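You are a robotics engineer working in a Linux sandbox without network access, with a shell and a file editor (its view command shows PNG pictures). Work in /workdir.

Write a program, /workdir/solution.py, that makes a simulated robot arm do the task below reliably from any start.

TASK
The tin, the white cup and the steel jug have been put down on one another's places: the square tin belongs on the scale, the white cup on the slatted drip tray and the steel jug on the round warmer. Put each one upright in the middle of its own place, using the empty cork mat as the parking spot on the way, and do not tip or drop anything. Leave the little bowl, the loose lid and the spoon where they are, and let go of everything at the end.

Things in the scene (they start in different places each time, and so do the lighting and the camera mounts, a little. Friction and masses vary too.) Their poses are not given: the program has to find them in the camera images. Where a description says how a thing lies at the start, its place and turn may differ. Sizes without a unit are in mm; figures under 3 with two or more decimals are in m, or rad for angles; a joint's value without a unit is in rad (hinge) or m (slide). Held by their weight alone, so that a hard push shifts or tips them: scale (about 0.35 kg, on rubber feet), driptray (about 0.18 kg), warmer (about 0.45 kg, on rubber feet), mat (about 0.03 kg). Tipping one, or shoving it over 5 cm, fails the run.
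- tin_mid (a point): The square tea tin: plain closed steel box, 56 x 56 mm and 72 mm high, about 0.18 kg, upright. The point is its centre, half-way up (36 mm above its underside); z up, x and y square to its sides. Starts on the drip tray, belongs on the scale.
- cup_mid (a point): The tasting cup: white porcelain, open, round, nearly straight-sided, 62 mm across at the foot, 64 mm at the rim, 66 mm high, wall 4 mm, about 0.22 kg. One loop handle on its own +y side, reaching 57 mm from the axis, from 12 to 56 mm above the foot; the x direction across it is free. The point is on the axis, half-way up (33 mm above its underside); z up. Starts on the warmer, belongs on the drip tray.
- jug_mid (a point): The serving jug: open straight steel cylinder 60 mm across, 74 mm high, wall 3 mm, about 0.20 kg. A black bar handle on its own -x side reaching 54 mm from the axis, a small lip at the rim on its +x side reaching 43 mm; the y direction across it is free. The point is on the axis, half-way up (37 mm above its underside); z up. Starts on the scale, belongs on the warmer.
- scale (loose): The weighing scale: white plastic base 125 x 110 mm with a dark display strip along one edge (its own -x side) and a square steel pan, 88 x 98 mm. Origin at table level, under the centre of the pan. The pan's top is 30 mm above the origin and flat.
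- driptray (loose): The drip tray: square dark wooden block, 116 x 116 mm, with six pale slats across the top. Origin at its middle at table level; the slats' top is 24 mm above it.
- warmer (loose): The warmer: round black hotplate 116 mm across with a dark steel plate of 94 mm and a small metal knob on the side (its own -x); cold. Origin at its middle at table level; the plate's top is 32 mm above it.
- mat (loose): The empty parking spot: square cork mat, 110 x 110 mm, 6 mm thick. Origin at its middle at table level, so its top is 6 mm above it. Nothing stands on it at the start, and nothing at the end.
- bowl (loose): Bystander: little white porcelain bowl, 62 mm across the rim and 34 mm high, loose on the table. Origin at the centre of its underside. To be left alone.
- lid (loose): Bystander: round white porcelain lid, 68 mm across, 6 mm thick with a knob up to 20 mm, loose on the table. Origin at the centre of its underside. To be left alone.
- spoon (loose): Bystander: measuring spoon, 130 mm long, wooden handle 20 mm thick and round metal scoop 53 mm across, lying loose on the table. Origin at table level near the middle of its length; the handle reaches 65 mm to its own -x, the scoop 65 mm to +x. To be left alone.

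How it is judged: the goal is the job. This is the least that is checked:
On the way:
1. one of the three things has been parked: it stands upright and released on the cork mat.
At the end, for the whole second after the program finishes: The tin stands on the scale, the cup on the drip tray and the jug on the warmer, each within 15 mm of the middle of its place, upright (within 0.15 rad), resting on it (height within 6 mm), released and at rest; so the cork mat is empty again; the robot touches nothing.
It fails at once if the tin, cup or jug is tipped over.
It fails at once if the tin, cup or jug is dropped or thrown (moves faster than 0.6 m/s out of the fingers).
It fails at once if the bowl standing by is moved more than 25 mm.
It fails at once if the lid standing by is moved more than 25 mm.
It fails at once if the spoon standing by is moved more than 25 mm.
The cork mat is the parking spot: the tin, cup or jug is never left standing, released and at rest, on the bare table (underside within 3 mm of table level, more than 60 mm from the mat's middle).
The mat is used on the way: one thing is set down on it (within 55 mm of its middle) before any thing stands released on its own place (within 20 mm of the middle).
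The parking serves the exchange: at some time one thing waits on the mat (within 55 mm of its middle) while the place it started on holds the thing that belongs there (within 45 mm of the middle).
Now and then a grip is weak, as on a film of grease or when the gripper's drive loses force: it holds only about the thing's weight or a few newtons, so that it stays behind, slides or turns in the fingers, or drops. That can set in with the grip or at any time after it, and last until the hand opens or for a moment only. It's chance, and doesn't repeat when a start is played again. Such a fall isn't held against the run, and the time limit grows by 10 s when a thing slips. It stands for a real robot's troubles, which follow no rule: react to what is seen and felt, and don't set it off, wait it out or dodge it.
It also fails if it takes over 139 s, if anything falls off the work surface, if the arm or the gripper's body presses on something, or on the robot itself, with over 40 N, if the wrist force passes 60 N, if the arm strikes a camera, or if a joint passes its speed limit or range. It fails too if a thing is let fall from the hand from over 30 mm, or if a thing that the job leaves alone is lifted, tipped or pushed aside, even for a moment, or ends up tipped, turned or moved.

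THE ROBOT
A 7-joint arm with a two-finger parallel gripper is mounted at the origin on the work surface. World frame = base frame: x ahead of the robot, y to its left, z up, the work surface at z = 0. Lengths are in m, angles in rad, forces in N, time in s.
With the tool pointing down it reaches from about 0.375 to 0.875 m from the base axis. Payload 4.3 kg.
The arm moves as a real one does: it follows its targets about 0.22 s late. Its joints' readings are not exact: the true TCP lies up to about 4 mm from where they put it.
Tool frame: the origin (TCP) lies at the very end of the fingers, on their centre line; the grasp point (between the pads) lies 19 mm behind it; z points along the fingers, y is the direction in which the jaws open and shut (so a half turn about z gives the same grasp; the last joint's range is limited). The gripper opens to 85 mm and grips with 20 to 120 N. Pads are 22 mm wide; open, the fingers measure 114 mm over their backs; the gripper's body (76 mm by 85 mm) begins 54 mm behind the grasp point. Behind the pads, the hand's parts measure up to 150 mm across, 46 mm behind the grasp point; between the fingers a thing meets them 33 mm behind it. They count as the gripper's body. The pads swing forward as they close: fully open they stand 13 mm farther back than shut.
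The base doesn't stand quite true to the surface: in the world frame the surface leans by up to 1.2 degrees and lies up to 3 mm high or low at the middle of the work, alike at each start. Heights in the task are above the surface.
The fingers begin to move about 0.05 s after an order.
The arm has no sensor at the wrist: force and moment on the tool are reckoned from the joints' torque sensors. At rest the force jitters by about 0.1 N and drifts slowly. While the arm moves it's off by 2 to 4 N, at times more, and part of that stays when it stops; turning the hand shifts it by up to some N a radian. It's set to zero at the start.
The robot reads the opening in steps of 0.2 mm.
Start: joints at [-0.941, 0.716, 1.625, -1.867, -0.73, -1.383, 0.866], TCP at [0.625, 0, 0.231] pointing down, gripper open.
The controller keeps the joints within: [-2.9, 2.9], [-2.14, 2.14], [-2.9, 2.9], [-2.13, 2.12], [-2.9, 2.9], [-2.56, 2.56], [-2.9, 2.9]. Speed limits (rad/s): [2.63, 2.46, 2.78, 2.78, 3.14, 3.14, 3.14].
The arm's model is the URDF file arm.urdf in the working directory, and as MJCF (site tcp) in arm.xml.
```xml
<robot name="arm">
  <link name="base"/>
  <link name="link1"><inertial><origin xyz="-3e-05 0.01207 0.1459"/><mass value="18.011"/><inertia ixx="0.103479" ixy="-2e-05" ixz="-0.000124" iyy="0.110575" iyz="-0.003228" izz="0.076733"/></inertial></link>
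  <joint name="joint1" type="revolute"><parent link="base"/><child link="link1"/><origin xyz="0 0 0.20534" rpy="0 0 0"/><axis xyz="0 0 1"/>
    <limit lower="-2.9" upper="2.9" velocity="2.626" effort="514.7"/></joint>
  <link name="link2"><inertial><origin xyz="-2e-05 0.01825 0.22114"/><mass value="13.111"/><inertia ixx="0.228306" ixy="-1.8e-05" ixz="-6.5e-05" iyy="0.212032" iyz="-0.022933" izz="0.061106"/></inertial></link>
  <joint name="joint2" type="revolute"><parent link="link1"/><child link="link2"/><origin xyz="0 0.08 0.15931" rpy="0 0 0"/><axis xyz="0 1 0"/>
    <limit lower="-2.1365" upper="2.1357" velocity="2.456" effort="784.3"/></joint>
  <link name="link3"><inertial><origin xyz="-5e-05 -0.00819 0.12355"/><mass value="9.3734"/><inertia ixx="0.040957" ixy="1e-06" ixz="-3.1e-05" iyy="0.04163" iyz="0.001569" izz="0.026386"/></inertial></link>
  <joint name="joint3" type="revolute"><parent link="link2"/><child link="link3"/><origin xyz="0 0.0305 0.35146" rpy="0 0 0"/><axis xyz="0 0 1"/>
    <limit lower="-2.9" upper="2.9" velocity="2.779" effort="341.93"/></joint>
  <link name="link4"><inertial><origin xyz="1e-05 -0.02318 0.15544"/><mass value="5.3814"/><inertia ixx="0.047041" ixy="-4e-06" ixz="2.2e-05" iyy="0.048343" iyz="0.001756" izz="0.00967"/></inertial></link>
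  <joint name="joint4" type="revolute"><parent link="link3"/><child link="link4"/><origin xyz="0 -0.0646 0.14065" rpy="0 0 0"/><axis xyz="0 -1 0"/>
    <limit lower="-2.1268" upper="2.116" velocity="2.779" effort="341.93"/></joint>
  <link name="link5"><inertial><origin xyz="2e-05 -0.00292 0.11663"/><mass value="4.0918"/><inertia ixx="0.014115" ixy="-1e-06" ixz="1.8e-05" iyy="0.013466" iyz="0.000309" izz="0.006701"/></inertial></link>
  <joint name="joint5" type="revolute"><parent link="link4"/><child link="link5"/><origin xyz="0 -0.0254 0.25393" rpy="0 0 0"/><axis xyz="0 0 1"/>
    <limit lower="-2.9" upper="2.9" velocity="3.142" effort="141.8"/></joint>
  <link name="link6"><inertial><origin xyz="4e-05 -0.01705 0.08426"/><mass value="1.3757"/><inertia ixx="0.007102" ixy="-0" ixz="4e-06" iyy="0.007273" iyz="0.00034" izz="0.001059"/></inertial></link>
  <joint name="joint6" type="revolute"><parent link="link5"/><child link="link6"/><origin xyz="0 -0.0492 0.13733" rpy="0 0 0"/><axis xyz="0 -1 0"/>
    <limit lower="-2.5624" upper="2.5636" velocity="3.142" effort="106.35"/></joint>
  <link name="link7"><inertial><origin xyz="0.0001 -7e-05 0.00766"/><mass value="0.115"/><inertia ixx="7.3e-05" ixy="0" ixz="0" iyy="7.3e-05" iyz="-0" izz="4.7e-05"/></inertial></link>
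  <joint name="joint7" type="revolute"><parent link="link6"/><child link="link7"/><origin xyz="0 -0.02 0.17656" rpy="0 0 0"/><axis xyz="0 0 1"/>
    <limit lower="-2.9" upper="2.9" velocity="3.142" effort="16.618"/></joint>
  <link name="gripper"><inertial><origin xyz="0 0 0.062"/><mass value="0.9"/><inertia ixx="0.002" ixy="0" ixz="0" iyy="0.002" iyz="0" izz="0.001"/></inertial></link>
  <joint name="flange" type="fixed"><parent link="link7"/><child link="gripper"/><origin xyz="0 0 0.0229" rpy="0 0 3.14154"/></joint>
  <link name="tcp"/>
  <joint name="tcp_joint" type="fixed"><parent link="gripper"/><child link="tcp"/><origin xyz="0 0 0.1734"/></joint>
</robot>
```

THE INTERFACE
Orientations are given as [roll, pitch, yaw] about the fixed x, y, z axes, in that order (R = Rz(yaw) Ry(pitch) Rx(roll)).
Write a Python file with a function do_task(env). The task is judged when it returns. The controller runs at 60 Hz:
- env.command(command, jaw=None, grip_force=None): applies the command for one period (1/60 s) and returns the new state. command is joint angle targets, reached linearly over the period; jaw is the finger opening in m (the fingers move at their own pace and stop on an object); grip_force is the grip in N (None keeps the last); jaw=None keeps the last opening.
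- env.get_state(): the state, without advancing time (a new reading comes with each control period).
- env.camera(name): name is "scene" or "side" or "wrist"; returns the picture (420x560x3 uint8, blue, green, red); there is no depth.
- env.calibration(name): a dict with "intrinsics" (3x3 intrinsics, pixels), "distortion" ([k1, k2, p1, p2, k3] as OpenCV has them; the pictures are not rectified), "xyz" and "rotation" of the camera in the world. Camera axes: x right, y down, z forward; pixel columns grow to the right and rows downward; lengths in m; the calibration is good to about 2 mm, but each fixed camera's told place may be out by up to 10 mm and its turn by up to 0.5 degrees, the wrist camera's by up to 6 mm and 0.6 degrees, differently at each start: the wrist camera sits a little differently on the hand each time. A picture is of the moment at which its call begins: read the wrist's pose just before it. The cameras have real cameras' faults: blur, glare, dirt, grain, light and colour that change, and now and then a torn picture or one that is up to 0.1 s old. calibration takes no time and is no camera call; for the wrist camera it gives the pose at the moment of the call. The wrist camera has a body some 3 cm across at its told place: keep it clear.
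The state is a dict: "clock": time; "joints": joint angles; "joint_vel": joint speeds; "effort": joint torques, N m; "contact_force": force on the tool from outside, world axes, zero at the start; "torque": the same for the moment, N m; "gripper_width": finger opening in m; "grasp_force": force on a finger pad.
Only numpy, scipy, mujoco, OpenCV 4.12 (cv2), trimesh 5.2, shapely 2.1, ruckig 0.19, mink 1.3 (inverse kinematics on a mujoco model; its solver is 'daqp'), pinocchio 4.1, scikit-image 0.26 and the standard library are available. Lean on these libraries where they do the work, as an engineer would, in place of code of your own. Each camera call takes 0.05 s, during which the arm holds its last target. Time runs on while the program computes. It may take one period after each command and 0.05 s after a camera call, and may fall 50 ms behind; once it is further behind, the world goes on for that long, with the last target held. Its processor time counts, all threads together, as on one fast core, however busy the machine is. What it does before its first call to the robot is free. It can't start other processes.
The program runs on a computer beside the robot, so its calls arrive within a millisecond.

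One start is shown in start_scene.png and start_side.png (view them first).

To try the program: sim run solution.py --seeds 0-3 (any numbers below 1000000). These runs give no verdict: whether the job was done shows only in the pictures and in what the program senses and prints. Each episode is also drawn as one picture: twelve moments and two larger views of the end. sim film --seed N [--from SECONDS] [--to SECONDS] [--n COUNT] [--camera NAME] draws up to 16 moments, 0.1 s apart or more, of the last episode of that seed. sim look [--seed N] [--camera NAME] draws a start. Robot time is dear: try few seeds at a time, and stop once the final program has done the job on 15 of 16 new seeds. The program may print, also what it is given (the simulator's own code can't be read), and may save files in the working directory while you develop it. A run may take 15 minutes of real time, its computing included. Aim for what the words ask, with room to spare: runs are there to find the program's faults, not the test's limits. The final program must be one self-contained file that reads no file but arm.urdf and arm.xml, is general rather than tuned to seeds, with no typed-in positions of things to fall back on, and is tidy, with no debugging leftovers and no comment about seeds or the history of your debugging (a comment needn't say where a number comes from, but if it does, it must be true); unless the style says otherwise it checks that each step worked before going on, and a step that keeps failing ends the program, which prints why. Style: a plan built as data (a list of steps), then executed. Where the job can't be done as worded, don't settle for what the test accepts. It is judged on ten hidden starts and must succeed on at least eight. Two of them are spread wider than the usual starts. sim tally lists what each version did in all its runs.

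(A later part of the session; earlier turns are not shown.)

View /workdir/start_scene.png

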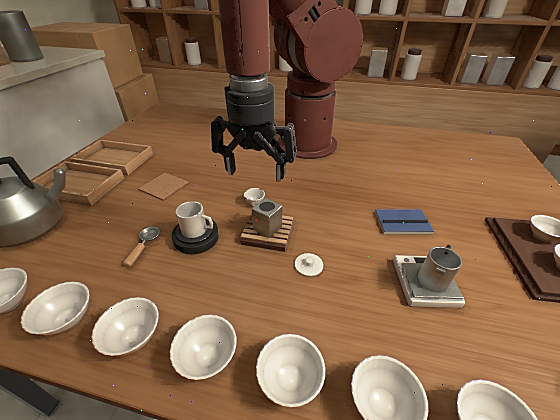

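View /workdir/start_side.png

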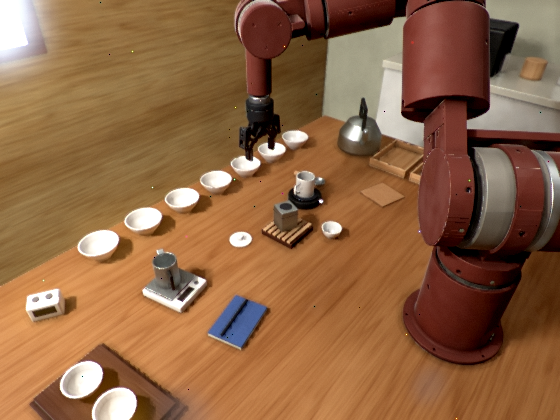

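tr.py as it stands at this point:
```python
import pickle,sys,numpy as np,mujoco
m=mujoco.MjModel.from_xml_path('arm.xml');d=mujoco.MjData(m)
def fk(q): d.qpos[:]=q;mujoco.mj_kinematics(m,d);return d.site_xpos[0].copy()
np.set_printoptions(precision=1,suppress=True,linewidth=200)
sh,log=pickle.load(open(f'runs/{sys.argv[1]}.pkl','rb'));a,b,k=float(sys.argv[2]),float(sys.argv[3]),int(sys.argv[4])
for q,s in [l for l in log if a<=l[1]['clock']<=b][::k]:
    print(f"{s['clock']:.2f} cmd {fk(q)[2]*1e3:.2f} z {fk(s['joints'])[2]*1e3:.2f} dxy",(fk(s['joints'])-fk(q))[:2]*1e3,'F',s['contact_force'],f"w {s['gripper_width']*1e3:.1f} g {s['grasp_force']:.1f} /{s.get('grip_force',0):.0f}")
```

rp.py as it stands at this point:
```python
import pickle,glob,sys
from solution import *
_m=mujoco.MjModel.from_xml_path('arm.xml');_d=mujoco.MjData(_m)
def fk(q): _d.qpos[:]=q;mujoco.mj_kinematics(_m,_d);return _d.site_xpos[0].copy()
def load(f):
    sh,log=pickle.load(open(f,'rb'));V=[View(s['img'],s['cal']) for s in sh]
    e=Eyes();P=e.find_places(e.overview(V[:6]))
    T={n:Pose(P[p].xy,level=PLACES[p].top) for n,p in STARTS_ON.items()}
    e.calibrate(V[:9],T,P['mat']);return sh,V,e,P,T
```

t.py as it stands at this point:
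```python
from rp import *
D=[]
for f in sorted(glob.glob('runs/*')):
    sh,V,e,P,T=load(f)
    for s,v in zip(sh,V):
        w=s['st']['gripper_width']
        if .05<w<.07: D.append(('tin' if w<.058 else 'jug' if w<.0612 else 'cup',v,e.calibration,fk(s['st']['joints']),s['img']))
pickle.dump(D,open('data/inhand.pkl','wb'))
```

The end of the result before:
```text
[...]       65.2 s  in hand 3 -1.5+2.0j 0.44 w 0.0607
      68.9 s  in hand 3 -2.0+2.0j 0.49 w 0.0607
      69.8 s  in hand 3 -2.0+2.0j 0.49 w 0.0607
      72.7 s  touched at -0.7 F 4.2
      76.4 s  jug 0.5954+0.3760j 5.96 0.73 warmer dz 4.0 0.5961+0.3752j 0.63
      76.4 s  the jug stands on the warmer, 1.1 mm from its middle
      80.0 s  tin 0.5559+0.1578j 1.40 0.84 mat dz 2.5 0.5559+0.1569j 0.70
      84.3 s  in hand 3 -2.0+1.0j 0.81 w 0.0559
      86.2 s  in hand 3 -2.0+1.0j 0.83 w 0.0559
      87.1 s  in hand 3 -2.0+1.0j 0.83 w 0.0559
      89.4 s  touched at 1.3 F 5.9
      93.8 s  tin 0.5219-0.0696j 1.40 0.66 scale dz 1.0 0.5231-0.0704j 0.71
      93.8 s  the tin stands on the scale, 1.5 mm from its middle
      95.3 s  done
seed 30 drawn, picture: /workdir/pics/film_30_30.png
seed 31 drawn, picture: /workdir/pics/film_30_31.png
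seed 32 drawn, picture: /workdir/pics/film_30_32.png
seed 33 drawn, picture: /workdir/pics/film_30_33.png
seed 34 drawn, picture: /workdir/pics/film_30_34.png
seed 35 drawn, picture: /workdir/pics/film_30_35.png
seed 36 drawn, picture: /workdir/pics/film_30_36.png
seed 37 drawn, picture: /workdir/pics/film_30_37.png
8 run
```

```bash
cd /workdir; sim film --seed 34 --from 65 --to 68 --n 12 --camera wrist; python tr.py 21784.510 52.4 54 6; python tr.py 21784.510 65.2 67.4 6; python tr.py 21678.578 43.2 45.4 6; cat > t.py <<'E'
from rp import *
S=[]
for f in sorted(glob.glob('data/c_*'))+sorted(glob.glob('runs/*'))[3:]:
    sh=pickle.load(open(f,'rb'))[0];S.append([dict(img=s['img'],cal=s['cal']) for s in sh[:6]])
for f in sorted(glob.glob('data/s_*')):
    sh=pickle.load(open(f,'rb'))[0];S.append([dict(img=s['img'],cal=s['cal']) for s in sh[3:]])
pickle.dump(S,open('data/surv.pkl','wb'))
E
python t.py; cat > sv.py <<'E'
from rp import *
from multiprocessing import Pool
cv2.setNumThreads(1)
def one(sh):
    V=[View(s['img'],s['cal']) for s in sh];e=Eyes();ov=e.overview(V);P=e.find_places(ov);al=within_reach(ov.centres);o=''
    for n,p in P.items():
        m=PLACES[n];al&=abs(ov.centres-p.xy)>.115;q=ov.find(m.outline+m.overall,0,turns(m.period,.13),al);o+=f'{n} {p.score:.2f}/{q.score:.2f} '
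    ov2=[float(ov.agreement(c,0,k.yaw)[np.unravel_index(abs(ov.centres-k.xy).argmin(),al.shape)]) for k in (p,q) for c in m.outline+m.overall]
    return o+f'{p.xy:.2f} {q.xy:.2f} '+str(np.round(ov2,2))
for r in Pool(4).map(one,pickle.load(open('data/surv.pkl','rb'))):print(r)
E
OMP_NUM_THREADS=1 python sv.py
```

```text
picture: /workdir/pics/part_0_34.png
52.40 cmd 48.79 z 49.73 dxy [0.  0.1] F [ 0.9  0.4 -1.8] w 62.0 g 18.9 /20
52.50 cmd 48.39 z 49.33 dxy [0.1 0. ] F [ 0.4  0.3 -1.4] w 62.0 g 18.9 /20
52.60 cmd 47.99 z 49.00 dxy [0.1 0.1] F [ 0.7  0.8 -1.1] w 62.0 g 18.9 /20
52.70 cmd 47.59 z 48.60 dxy [0.1 0.1] F [ 1.   0.7 -1.2] w 62.0 g 18.9 /20
52.80 cmd 47.19 z 48.20 dxy [0.1 0.1] F [ 0.9  0.9 -1.5] w 62.0 g 18.9 /20
52.90 cmd 46.79 z 47.80 dxy [0.1 0.2] F [ 1.   0.5 -0.7] w 62.0 g 19.0 /20
53.00 cmd 46.39 z 47.51 dxy [0.3 0.1] F [1.5 0.9 0.6] w 62.0 g 18.9 /20
53.10 cmd 45.99 z 47.13 dxy [ 0.4 -0.2] F [2.  1.5 2.1] w 62.0 g 19.1 /20
53.20 cmd 45.59 z 46.79 dxy [ 0.4 -0.2] F [1.9 1.3 1.9] w 62.0 g 18.4 /20
53.30 cmd 45.19 z 46.25 dxy [ 0.3 -0.3] F [2.1 1.3 1.6] w 62.0 g 17.3 /20
53.40 cmd 44.79 z 45.68 dxy [-0.  -0.6] F [2.4 1.1 1.6] w 62.0 g 16.1 /20
53.50 cmd 44.39 z 45.06 dxy [-0.2 -0.4] F [1.7 0.4 1.4] w 62.0 g 14.8 /20
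53.60 cmd 43.99 z 44.64 dxy [-0.2 -0.2] F [1.6 0.6 1.7] w 62.0 g 18.8 /20
53.70 cmd 43.59 z 44.25 dxy [-0.2 -0.2] F [0.6 0.6 2. ] w 62.0 g 19.0 /20
53.80 cmd 43.19 z 43.88 dxy [-0.2 -0.2] F [-0.1  0.3  2.5] w 62.0 g 19.0 /20
53.90 cmd 44.11 z 43.51 dxy [-0.2 -0.1] F [0.4 0.2 3. ] w 62.0 g 19.0 /20
54.00 cmd 44.11 z 43.23 dxy [-0.1 -0.1] F [0.8 0.3 1.2] w 72.1 g 0.0 /20
65.21 cmd 81.46 z 63.72 dxy [ 0.6 -0.2] F [-0.2  1.  -1.5] w 58.3 g 5.7 /20
65.31 cmd 93.42 z 69.40 dxy [ 0.4 -1.8] F [-0.1  1.1 -1.3] w 58.3 g 4.7 /20
65.41 cmd 104.06 z 79.77 dxy [-1.7 -2.8] F [ 0.8  0.5 -3. ] w 58.3 g 3.9 /20
65.51 cmd 110.46 z 91.83 dxy [-2.5 -3.3] F [ 0.4  0.3 -1.7] w 58.3 g 5.6 /20
65.61 cmd 112.34 z 102.67 dxy [-1.7 -2.3] F [-1.   0.3 -0.8] w 54.9 g 0.0 /20
65.71 cmd 112.41 z 109.68 dxy [ 0.2 -0.8] F [-0.5 -0.3 -0.7] w 39.4 g 0.0 /20
65.81 cmd 112.41 z 111.90 dxy [ 0.8 -0.1] F [ 0.2 -0.  -2.1] w 23.7 g 0.0 /20
65.91 cmd 112.41 z 112.08 dxy [ 0.2 -0.2] F [-0.1 -0.  -1.9] w 7.5 g 0.0 /20
66.01 cmd 112.41 z 112.09 dxy [-0.2 -0.3] F [-0.2 -0.4 -1.5] w 0.0 g 0.0 /20
66.16 cmd 112.41 z 112.11 dxy [-0.3 -0.4] F [-0.2 -0.5 -1.8] w 5.8 g 0.0 /20
66.26 cmd 112.41 z 112.15 dxy [-0.4 -0.5] F [-0.2 -0.3 -1.6] w 20.8 g 0.0 /20
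66.36 cmd 112.41 z 112.16 dxy [-0.4 -0.5] F [-0.2 -0.4 -1.6] w 35.8 g 0.0 /20
66.46 cmd 112.41 z 112.17 dxy [-0.4 -0.5] F [-0.1 -0.4 -1.7] w 50.6 g 0.0 /20
66.56 cmd 112.41 z 112.22 dxy [-0.3 -0.5] F [-0.2 -0.3 -1.8] w 65.3 g 0.0 /20
66.66 cmd 112.41 z 112.34 dxy [ 0.2 -0.3] F [-0.3 -1.  -1.3] w 78.9 g 0.0 /20
66.76 cmd 112.41 z 112.45 dxy [ 0.3 -0.3] F [-0.6 -0.6 -1.3] w 84.9 g 0.0 /20
66.86 cmd 112.56 z 112.40 dxy [ 0.3 -0.2] F [-0.7 -0.8 -1.3] w 84.9 g 0.0 /20
66.96 cmd 116.35 z 112.41 dxy [ 0.3 -0.3] F [-0.6 -0.7 -1. ] w 84.9 g 0.0 /20
67.06 cmd 128.33 z 112.87 dxy [-0.2 -0.5] F [-0.2 -0.  -1.8] w 84.9 g 0.0 /20
67.16 cmd 143.94 z 117.06 dxy [-1.3 -0.6] F [ 0.7  0.4 -2.1] w 84.9 g 0.0 /20
67.26 cmd 156.17 z 127.87 dxy [-1.3 -0.7] F [-0.6  1.1 -2.7] w 84.9 g 0.0 /20
67.36 cmd 160.23 z 142.90 dxy [ 0.1 -0.1] F [ 0.1  0.8 -0.9] w 84.9 g 0.0 /20
43.21 cmd 76.29 z 56.87 dxy [ 0.6 -0.2] F [-2.7 -0.4 -0.4] w 62.2 g 11.0 /20
43.31 cmd 88.12 z 63.42 dxy [-0.2 -1.5] F [-0.5 -1.  -1.9] w 62.2 g 8.9 /20
43.41 cmd 97.60 z 74.39 dxy [-2.2 -2.1] F [-1.7 -2.2 -2.5] w 62.2 g 6.8 /20
43.51 cmd 102.34 z 86.40 dxy [-2.7 -2.4] F [-0.7 -1.7 -1.9] w 62.0 g 11.0 /20
43.61 cmd 103.26 z 96.23 dxy [-1.8 -2.1] F [-0.4 -1.4 -2. ] w 54.7 g 0.0 /20
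43.71 cmd 103.26 z 101.71 dxy [ 0.1 -1.2] F [-1.1 -1.2 -1.1] w 39.2 g 0.0 /20
43.81 cmd 103.26 z 102.87 dxy [ 0.6 -0.4] F [-0.7 -1.7 -1.3] w 23.5 g 0.0 /20
43.91 cmd 103.26 z 102.98 dxy [ 0.1 -0.1] F [-1.  -1.4 -1.4] w 7.3 g 0.0 /20
44.06 cmd 103.26 z 103.05 dxy [-0.2 -0.1] F [-0.9 -1.2 -1.5] w 0.0 g 0.0 /20
44.16 cmd 103.26 z 103.03 dxy [-0.3 -0.2] F [-0.8 -1.1 -1.4] w 10.9 g 0.0 /20
44.26 cmd 103.26 z 103.06 dxy [-0.4 -0.2] F [-0.7 -1.1 -1.4] w 25.9 g 0.0 /20
44.36 cmd 103.26 z 103.05 dxy [-0.4 -0.2] F [-0.7 -1.1 -1.3] w 40.7 g 0.0 /20
44.46 cmd 103.26 z 103.05 dxy [-0.4 -0.2] F [-1.  -1.  -1.2] w 55.7 g 0.0 /20
44.56 cmd 103.26 z 103.17 dxy [-0.1 -0.2] F [-1.4 -1.2 -0.9] w 69.9 g 0.0 /20
44.66 cmd 103.26 z 103.32 dxy [ 0.2 -0.2] F [-1.3 -1.4 -1. ] w 83.2 g 0.0 /20
44.76 cmd 103.26 z 103.26 dxy [ 0.3 -0.2] F [-1.3 -1.3 -1.1] w 84.9 g 0.0 /20
44.86 cmd 103.93 z 103.32 dxy [ 0.3 -0.2] F [-1.4 -1.4 -1.3] w 84.9 g 0.0 /20
44.96 cmd 110.37 z 103.26 dxy [ 0.2 -0.1] F [-1.4 -1.2 -1.1] w 84.9 g 0.0 /20
45.06 cmd 125.11 z 103.94 dxy [-0.8  0. ] F [-1.2 -1.2 -1.1] w 84.9 g 0.0 /20
45.16 cmd 142.32 z 109.95 dxy [-1.8 -0. ] F [-1.1 -2.4 -2.5] w 84.9 g 0.0 /20
45.26 cmd 155.01 z 123.54 dxy [-1.4  0.1] F [-1.5 -2.1 -1.2] w 84.9 g 0.0 /20
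45.36 cmd 159.08 z 140.85 dxy [0.5 0.6] F [-1.1 -1.8 -1.9] w 84.9 g 0.0 /20
warmer 0.50/0.33 scale 0.48/0.29 driptray 0.34/0.13 mat 0.23/0.10 0.59+0.36j 0.50-0.48j [ 0.81 -0.04 -0.08  0.34 -0.05 -0.  ]
warmer 0.51/0.24 scale 0.52/0.27 driptray 0.36/0.13 mat 0.21/0.08 0.69+0.19j 0.48-0.50j [ 0.71 -0.05 -0.04  0.27 -0.04 -0.  ]
warmer 0.48/0.25 scale 0.49/0.32 driptray 0.37/0.14 mat 0.22/0.08 0.53-0.00j 0.26-0.49j [ 0.83 -0.06 -0.12  0.3  -0.06 -0.  ]
warmer 0.49/0.27 scale 0.49/0.27 driptray 0.36/0.13 mat 0.17/0.08 0.67+0.21j 0.49-0.49j [ 0.76 -0.05 -0.21  0.31 -0.06  0.  ]
warmer 0.50/0.26 scale 0.50/0.28 driptray 0.35/0.14 mat 0.18/0.09 0.59+0.27j 0.48+0.53j [ 0.68 -0.05 -0.09  0.32 -0.04 -0.01]
warmer 0.47/0.32 scale 0.52/0.26 driptray 0.28/0.13 mat 0.24/0.08 0.52+0.43j 0.42-0.49j [ 0.81 -0.05 -0.03  0.3  -0.07 -0.01]
warmer 0.55/0.30 scale 0.51/0.28 driptray 0.30/0.12 mat 0.19/0.09 0.41-0.23j 0.50-0.50j [ 0.76 -0.06 -0.13  0.35 -0.07 -0.  ]
warmer 0.51/0.26 scale 0.52/0.26 driptray 0.33/0.14 mat 0.23/0.08 0.38-0.31j 0.77-0.06j [ 0.77 -0.04 -0.04  0.28 -0.05 -0.  ]
warmer 0.49/0.26 scale 0.50/0.28 driptray 0.30/0.10 mat 0.19/0.09 0.55-0.11j 0.51-0.49j [ 0.69 -0.05 -0.07  0.29 -0.03 -0.  ]
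warmer 0.46/0.28 scale 0.52/0.32 driptray 0.29/0.11 mat 0.23/0.08 0.50-0.41j 0.53+0.10j [ 0.86 -0.06 -0.12  0.32 -0.05 -0.03]
warmer 0.51/0.29 scale 0.50/0.29 driptray 0.35/0.13 mat 0.13/0.07 0.45+0.09j 0.38+0.51j [ 0.77 -0.06 -0.32  0.35 -0.11 -0.02]
warmer 0.52/0.28 scale 0.52/0.29 driptray 0.33/0.13 mat 0.15/0.09 0.56+0.22j 0.45-0.49j [ 0.79 -0.06 -0.29  0.33 -0.07 -0.  ]
warmer 0.44/0.22 scale 0.46/0.25 driptray 0.30/0.12 mat 0.21/0.08 0.61+0.32j 0.48-0.50j [ 0.75 -0.06 -0.07  0.35 -0.08 -0.03]
warmer 0.51/0.30 scale 0.52/0.28 driptray 0.34/0.15 mat 0.20/0.08 0.43+0.16j 0.51-0.49j [ 0.82 -0.07 -0.16  0.31 -0.06 -0.01]
warmer 0.48/0.32 scale 0.51/0.28 driptray 0.29/0.16 mat 0.18/0.06 0.45+0.07j 0.50-0.49j [ 0.68 -0.06 -0.1   0.29 -0.11 -0.01]
warmer 0.49/0.27 scale 0.49/0.31 driptray 0.35/0.13 mat 0.16/0.10 0.70-0.14j 0.48-0.49j [ 0.68 -0.07 -0.13  0.37 -0.07 -0.  ]
warmer 0.50/0.29 scale 0.51/0.31 driptray 0.27/0.12 mat 0.18/0.08 0.56+0.16j 0.53+0.04j [ 0.82 -0.05 -0.22  0.34 -0.1  -0.01]
warmer 0.43/0.34 scale 0.48/0.27 driptray 0.38/0.14 mat 0.15/0.08 0.58-0.01j 0.32-0.34j [ 0.57 -0.06 -0.06  0.24 -0.01 -0.  ]
warmer 0.42/0.28 scale 0.49/0.27 driptray 0.38/0.16 mat 0.16/0.08 0.35-0.34j 0.49-0.49j [ 0.49 -0.02 -0.    0.28 -0.04 -0.  ]
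warmer 0.49/0.32 scale 0.51/0.27 driptray 0.32/0.17 mat 0.26/0.10 0.57+0.34j 0.47-0.48j [ 0.82 -0.04 -0.    0.33 -0.04 -0.  ]
warmer 0.48/0.28 scale 0.50/0.31 driptray 0.35/0.16 mat 0.24/0.06 0.54-0.40j 0.28+0.34j [ 0.74 -0.03 -0.    0.22 -0.04 -0.  ]
warmer 0.42/0.26 scale 0.48/0.28 driptray 0.31/0.18 mat 0.14/0.07 0.42-0.22j 0.49-0.49j [ 0.66 -0.06 -0.17  0.27 -0.07 -0.  ]
warmer 0.50/0.31 scale 0.52/0.27 driptray 0.30/0.16 mat 0.28/0.08 0.43+0.13j 0.43+0.51j [ 0.89 -0.04 -0.01  0.3  -0.05 -0.  ]
warmer 0.37/0.28 scale 0.51/0.30 driptray 0.40/0.14 mat 0.19/0.08 0.61+0.35j 0.65+0.23j [ 0.7  -0.05 -0.09  0.31 -0.04 -0.03]
warmer 0.51/0.25 scale 0.44/0.23 driptray 0.40/0.11 mat 0.22/0.08 0.37-0.25j 0.47-0.49j [ 0.68 -0.02 -0.    0.26 -0.03  0.  ]
```

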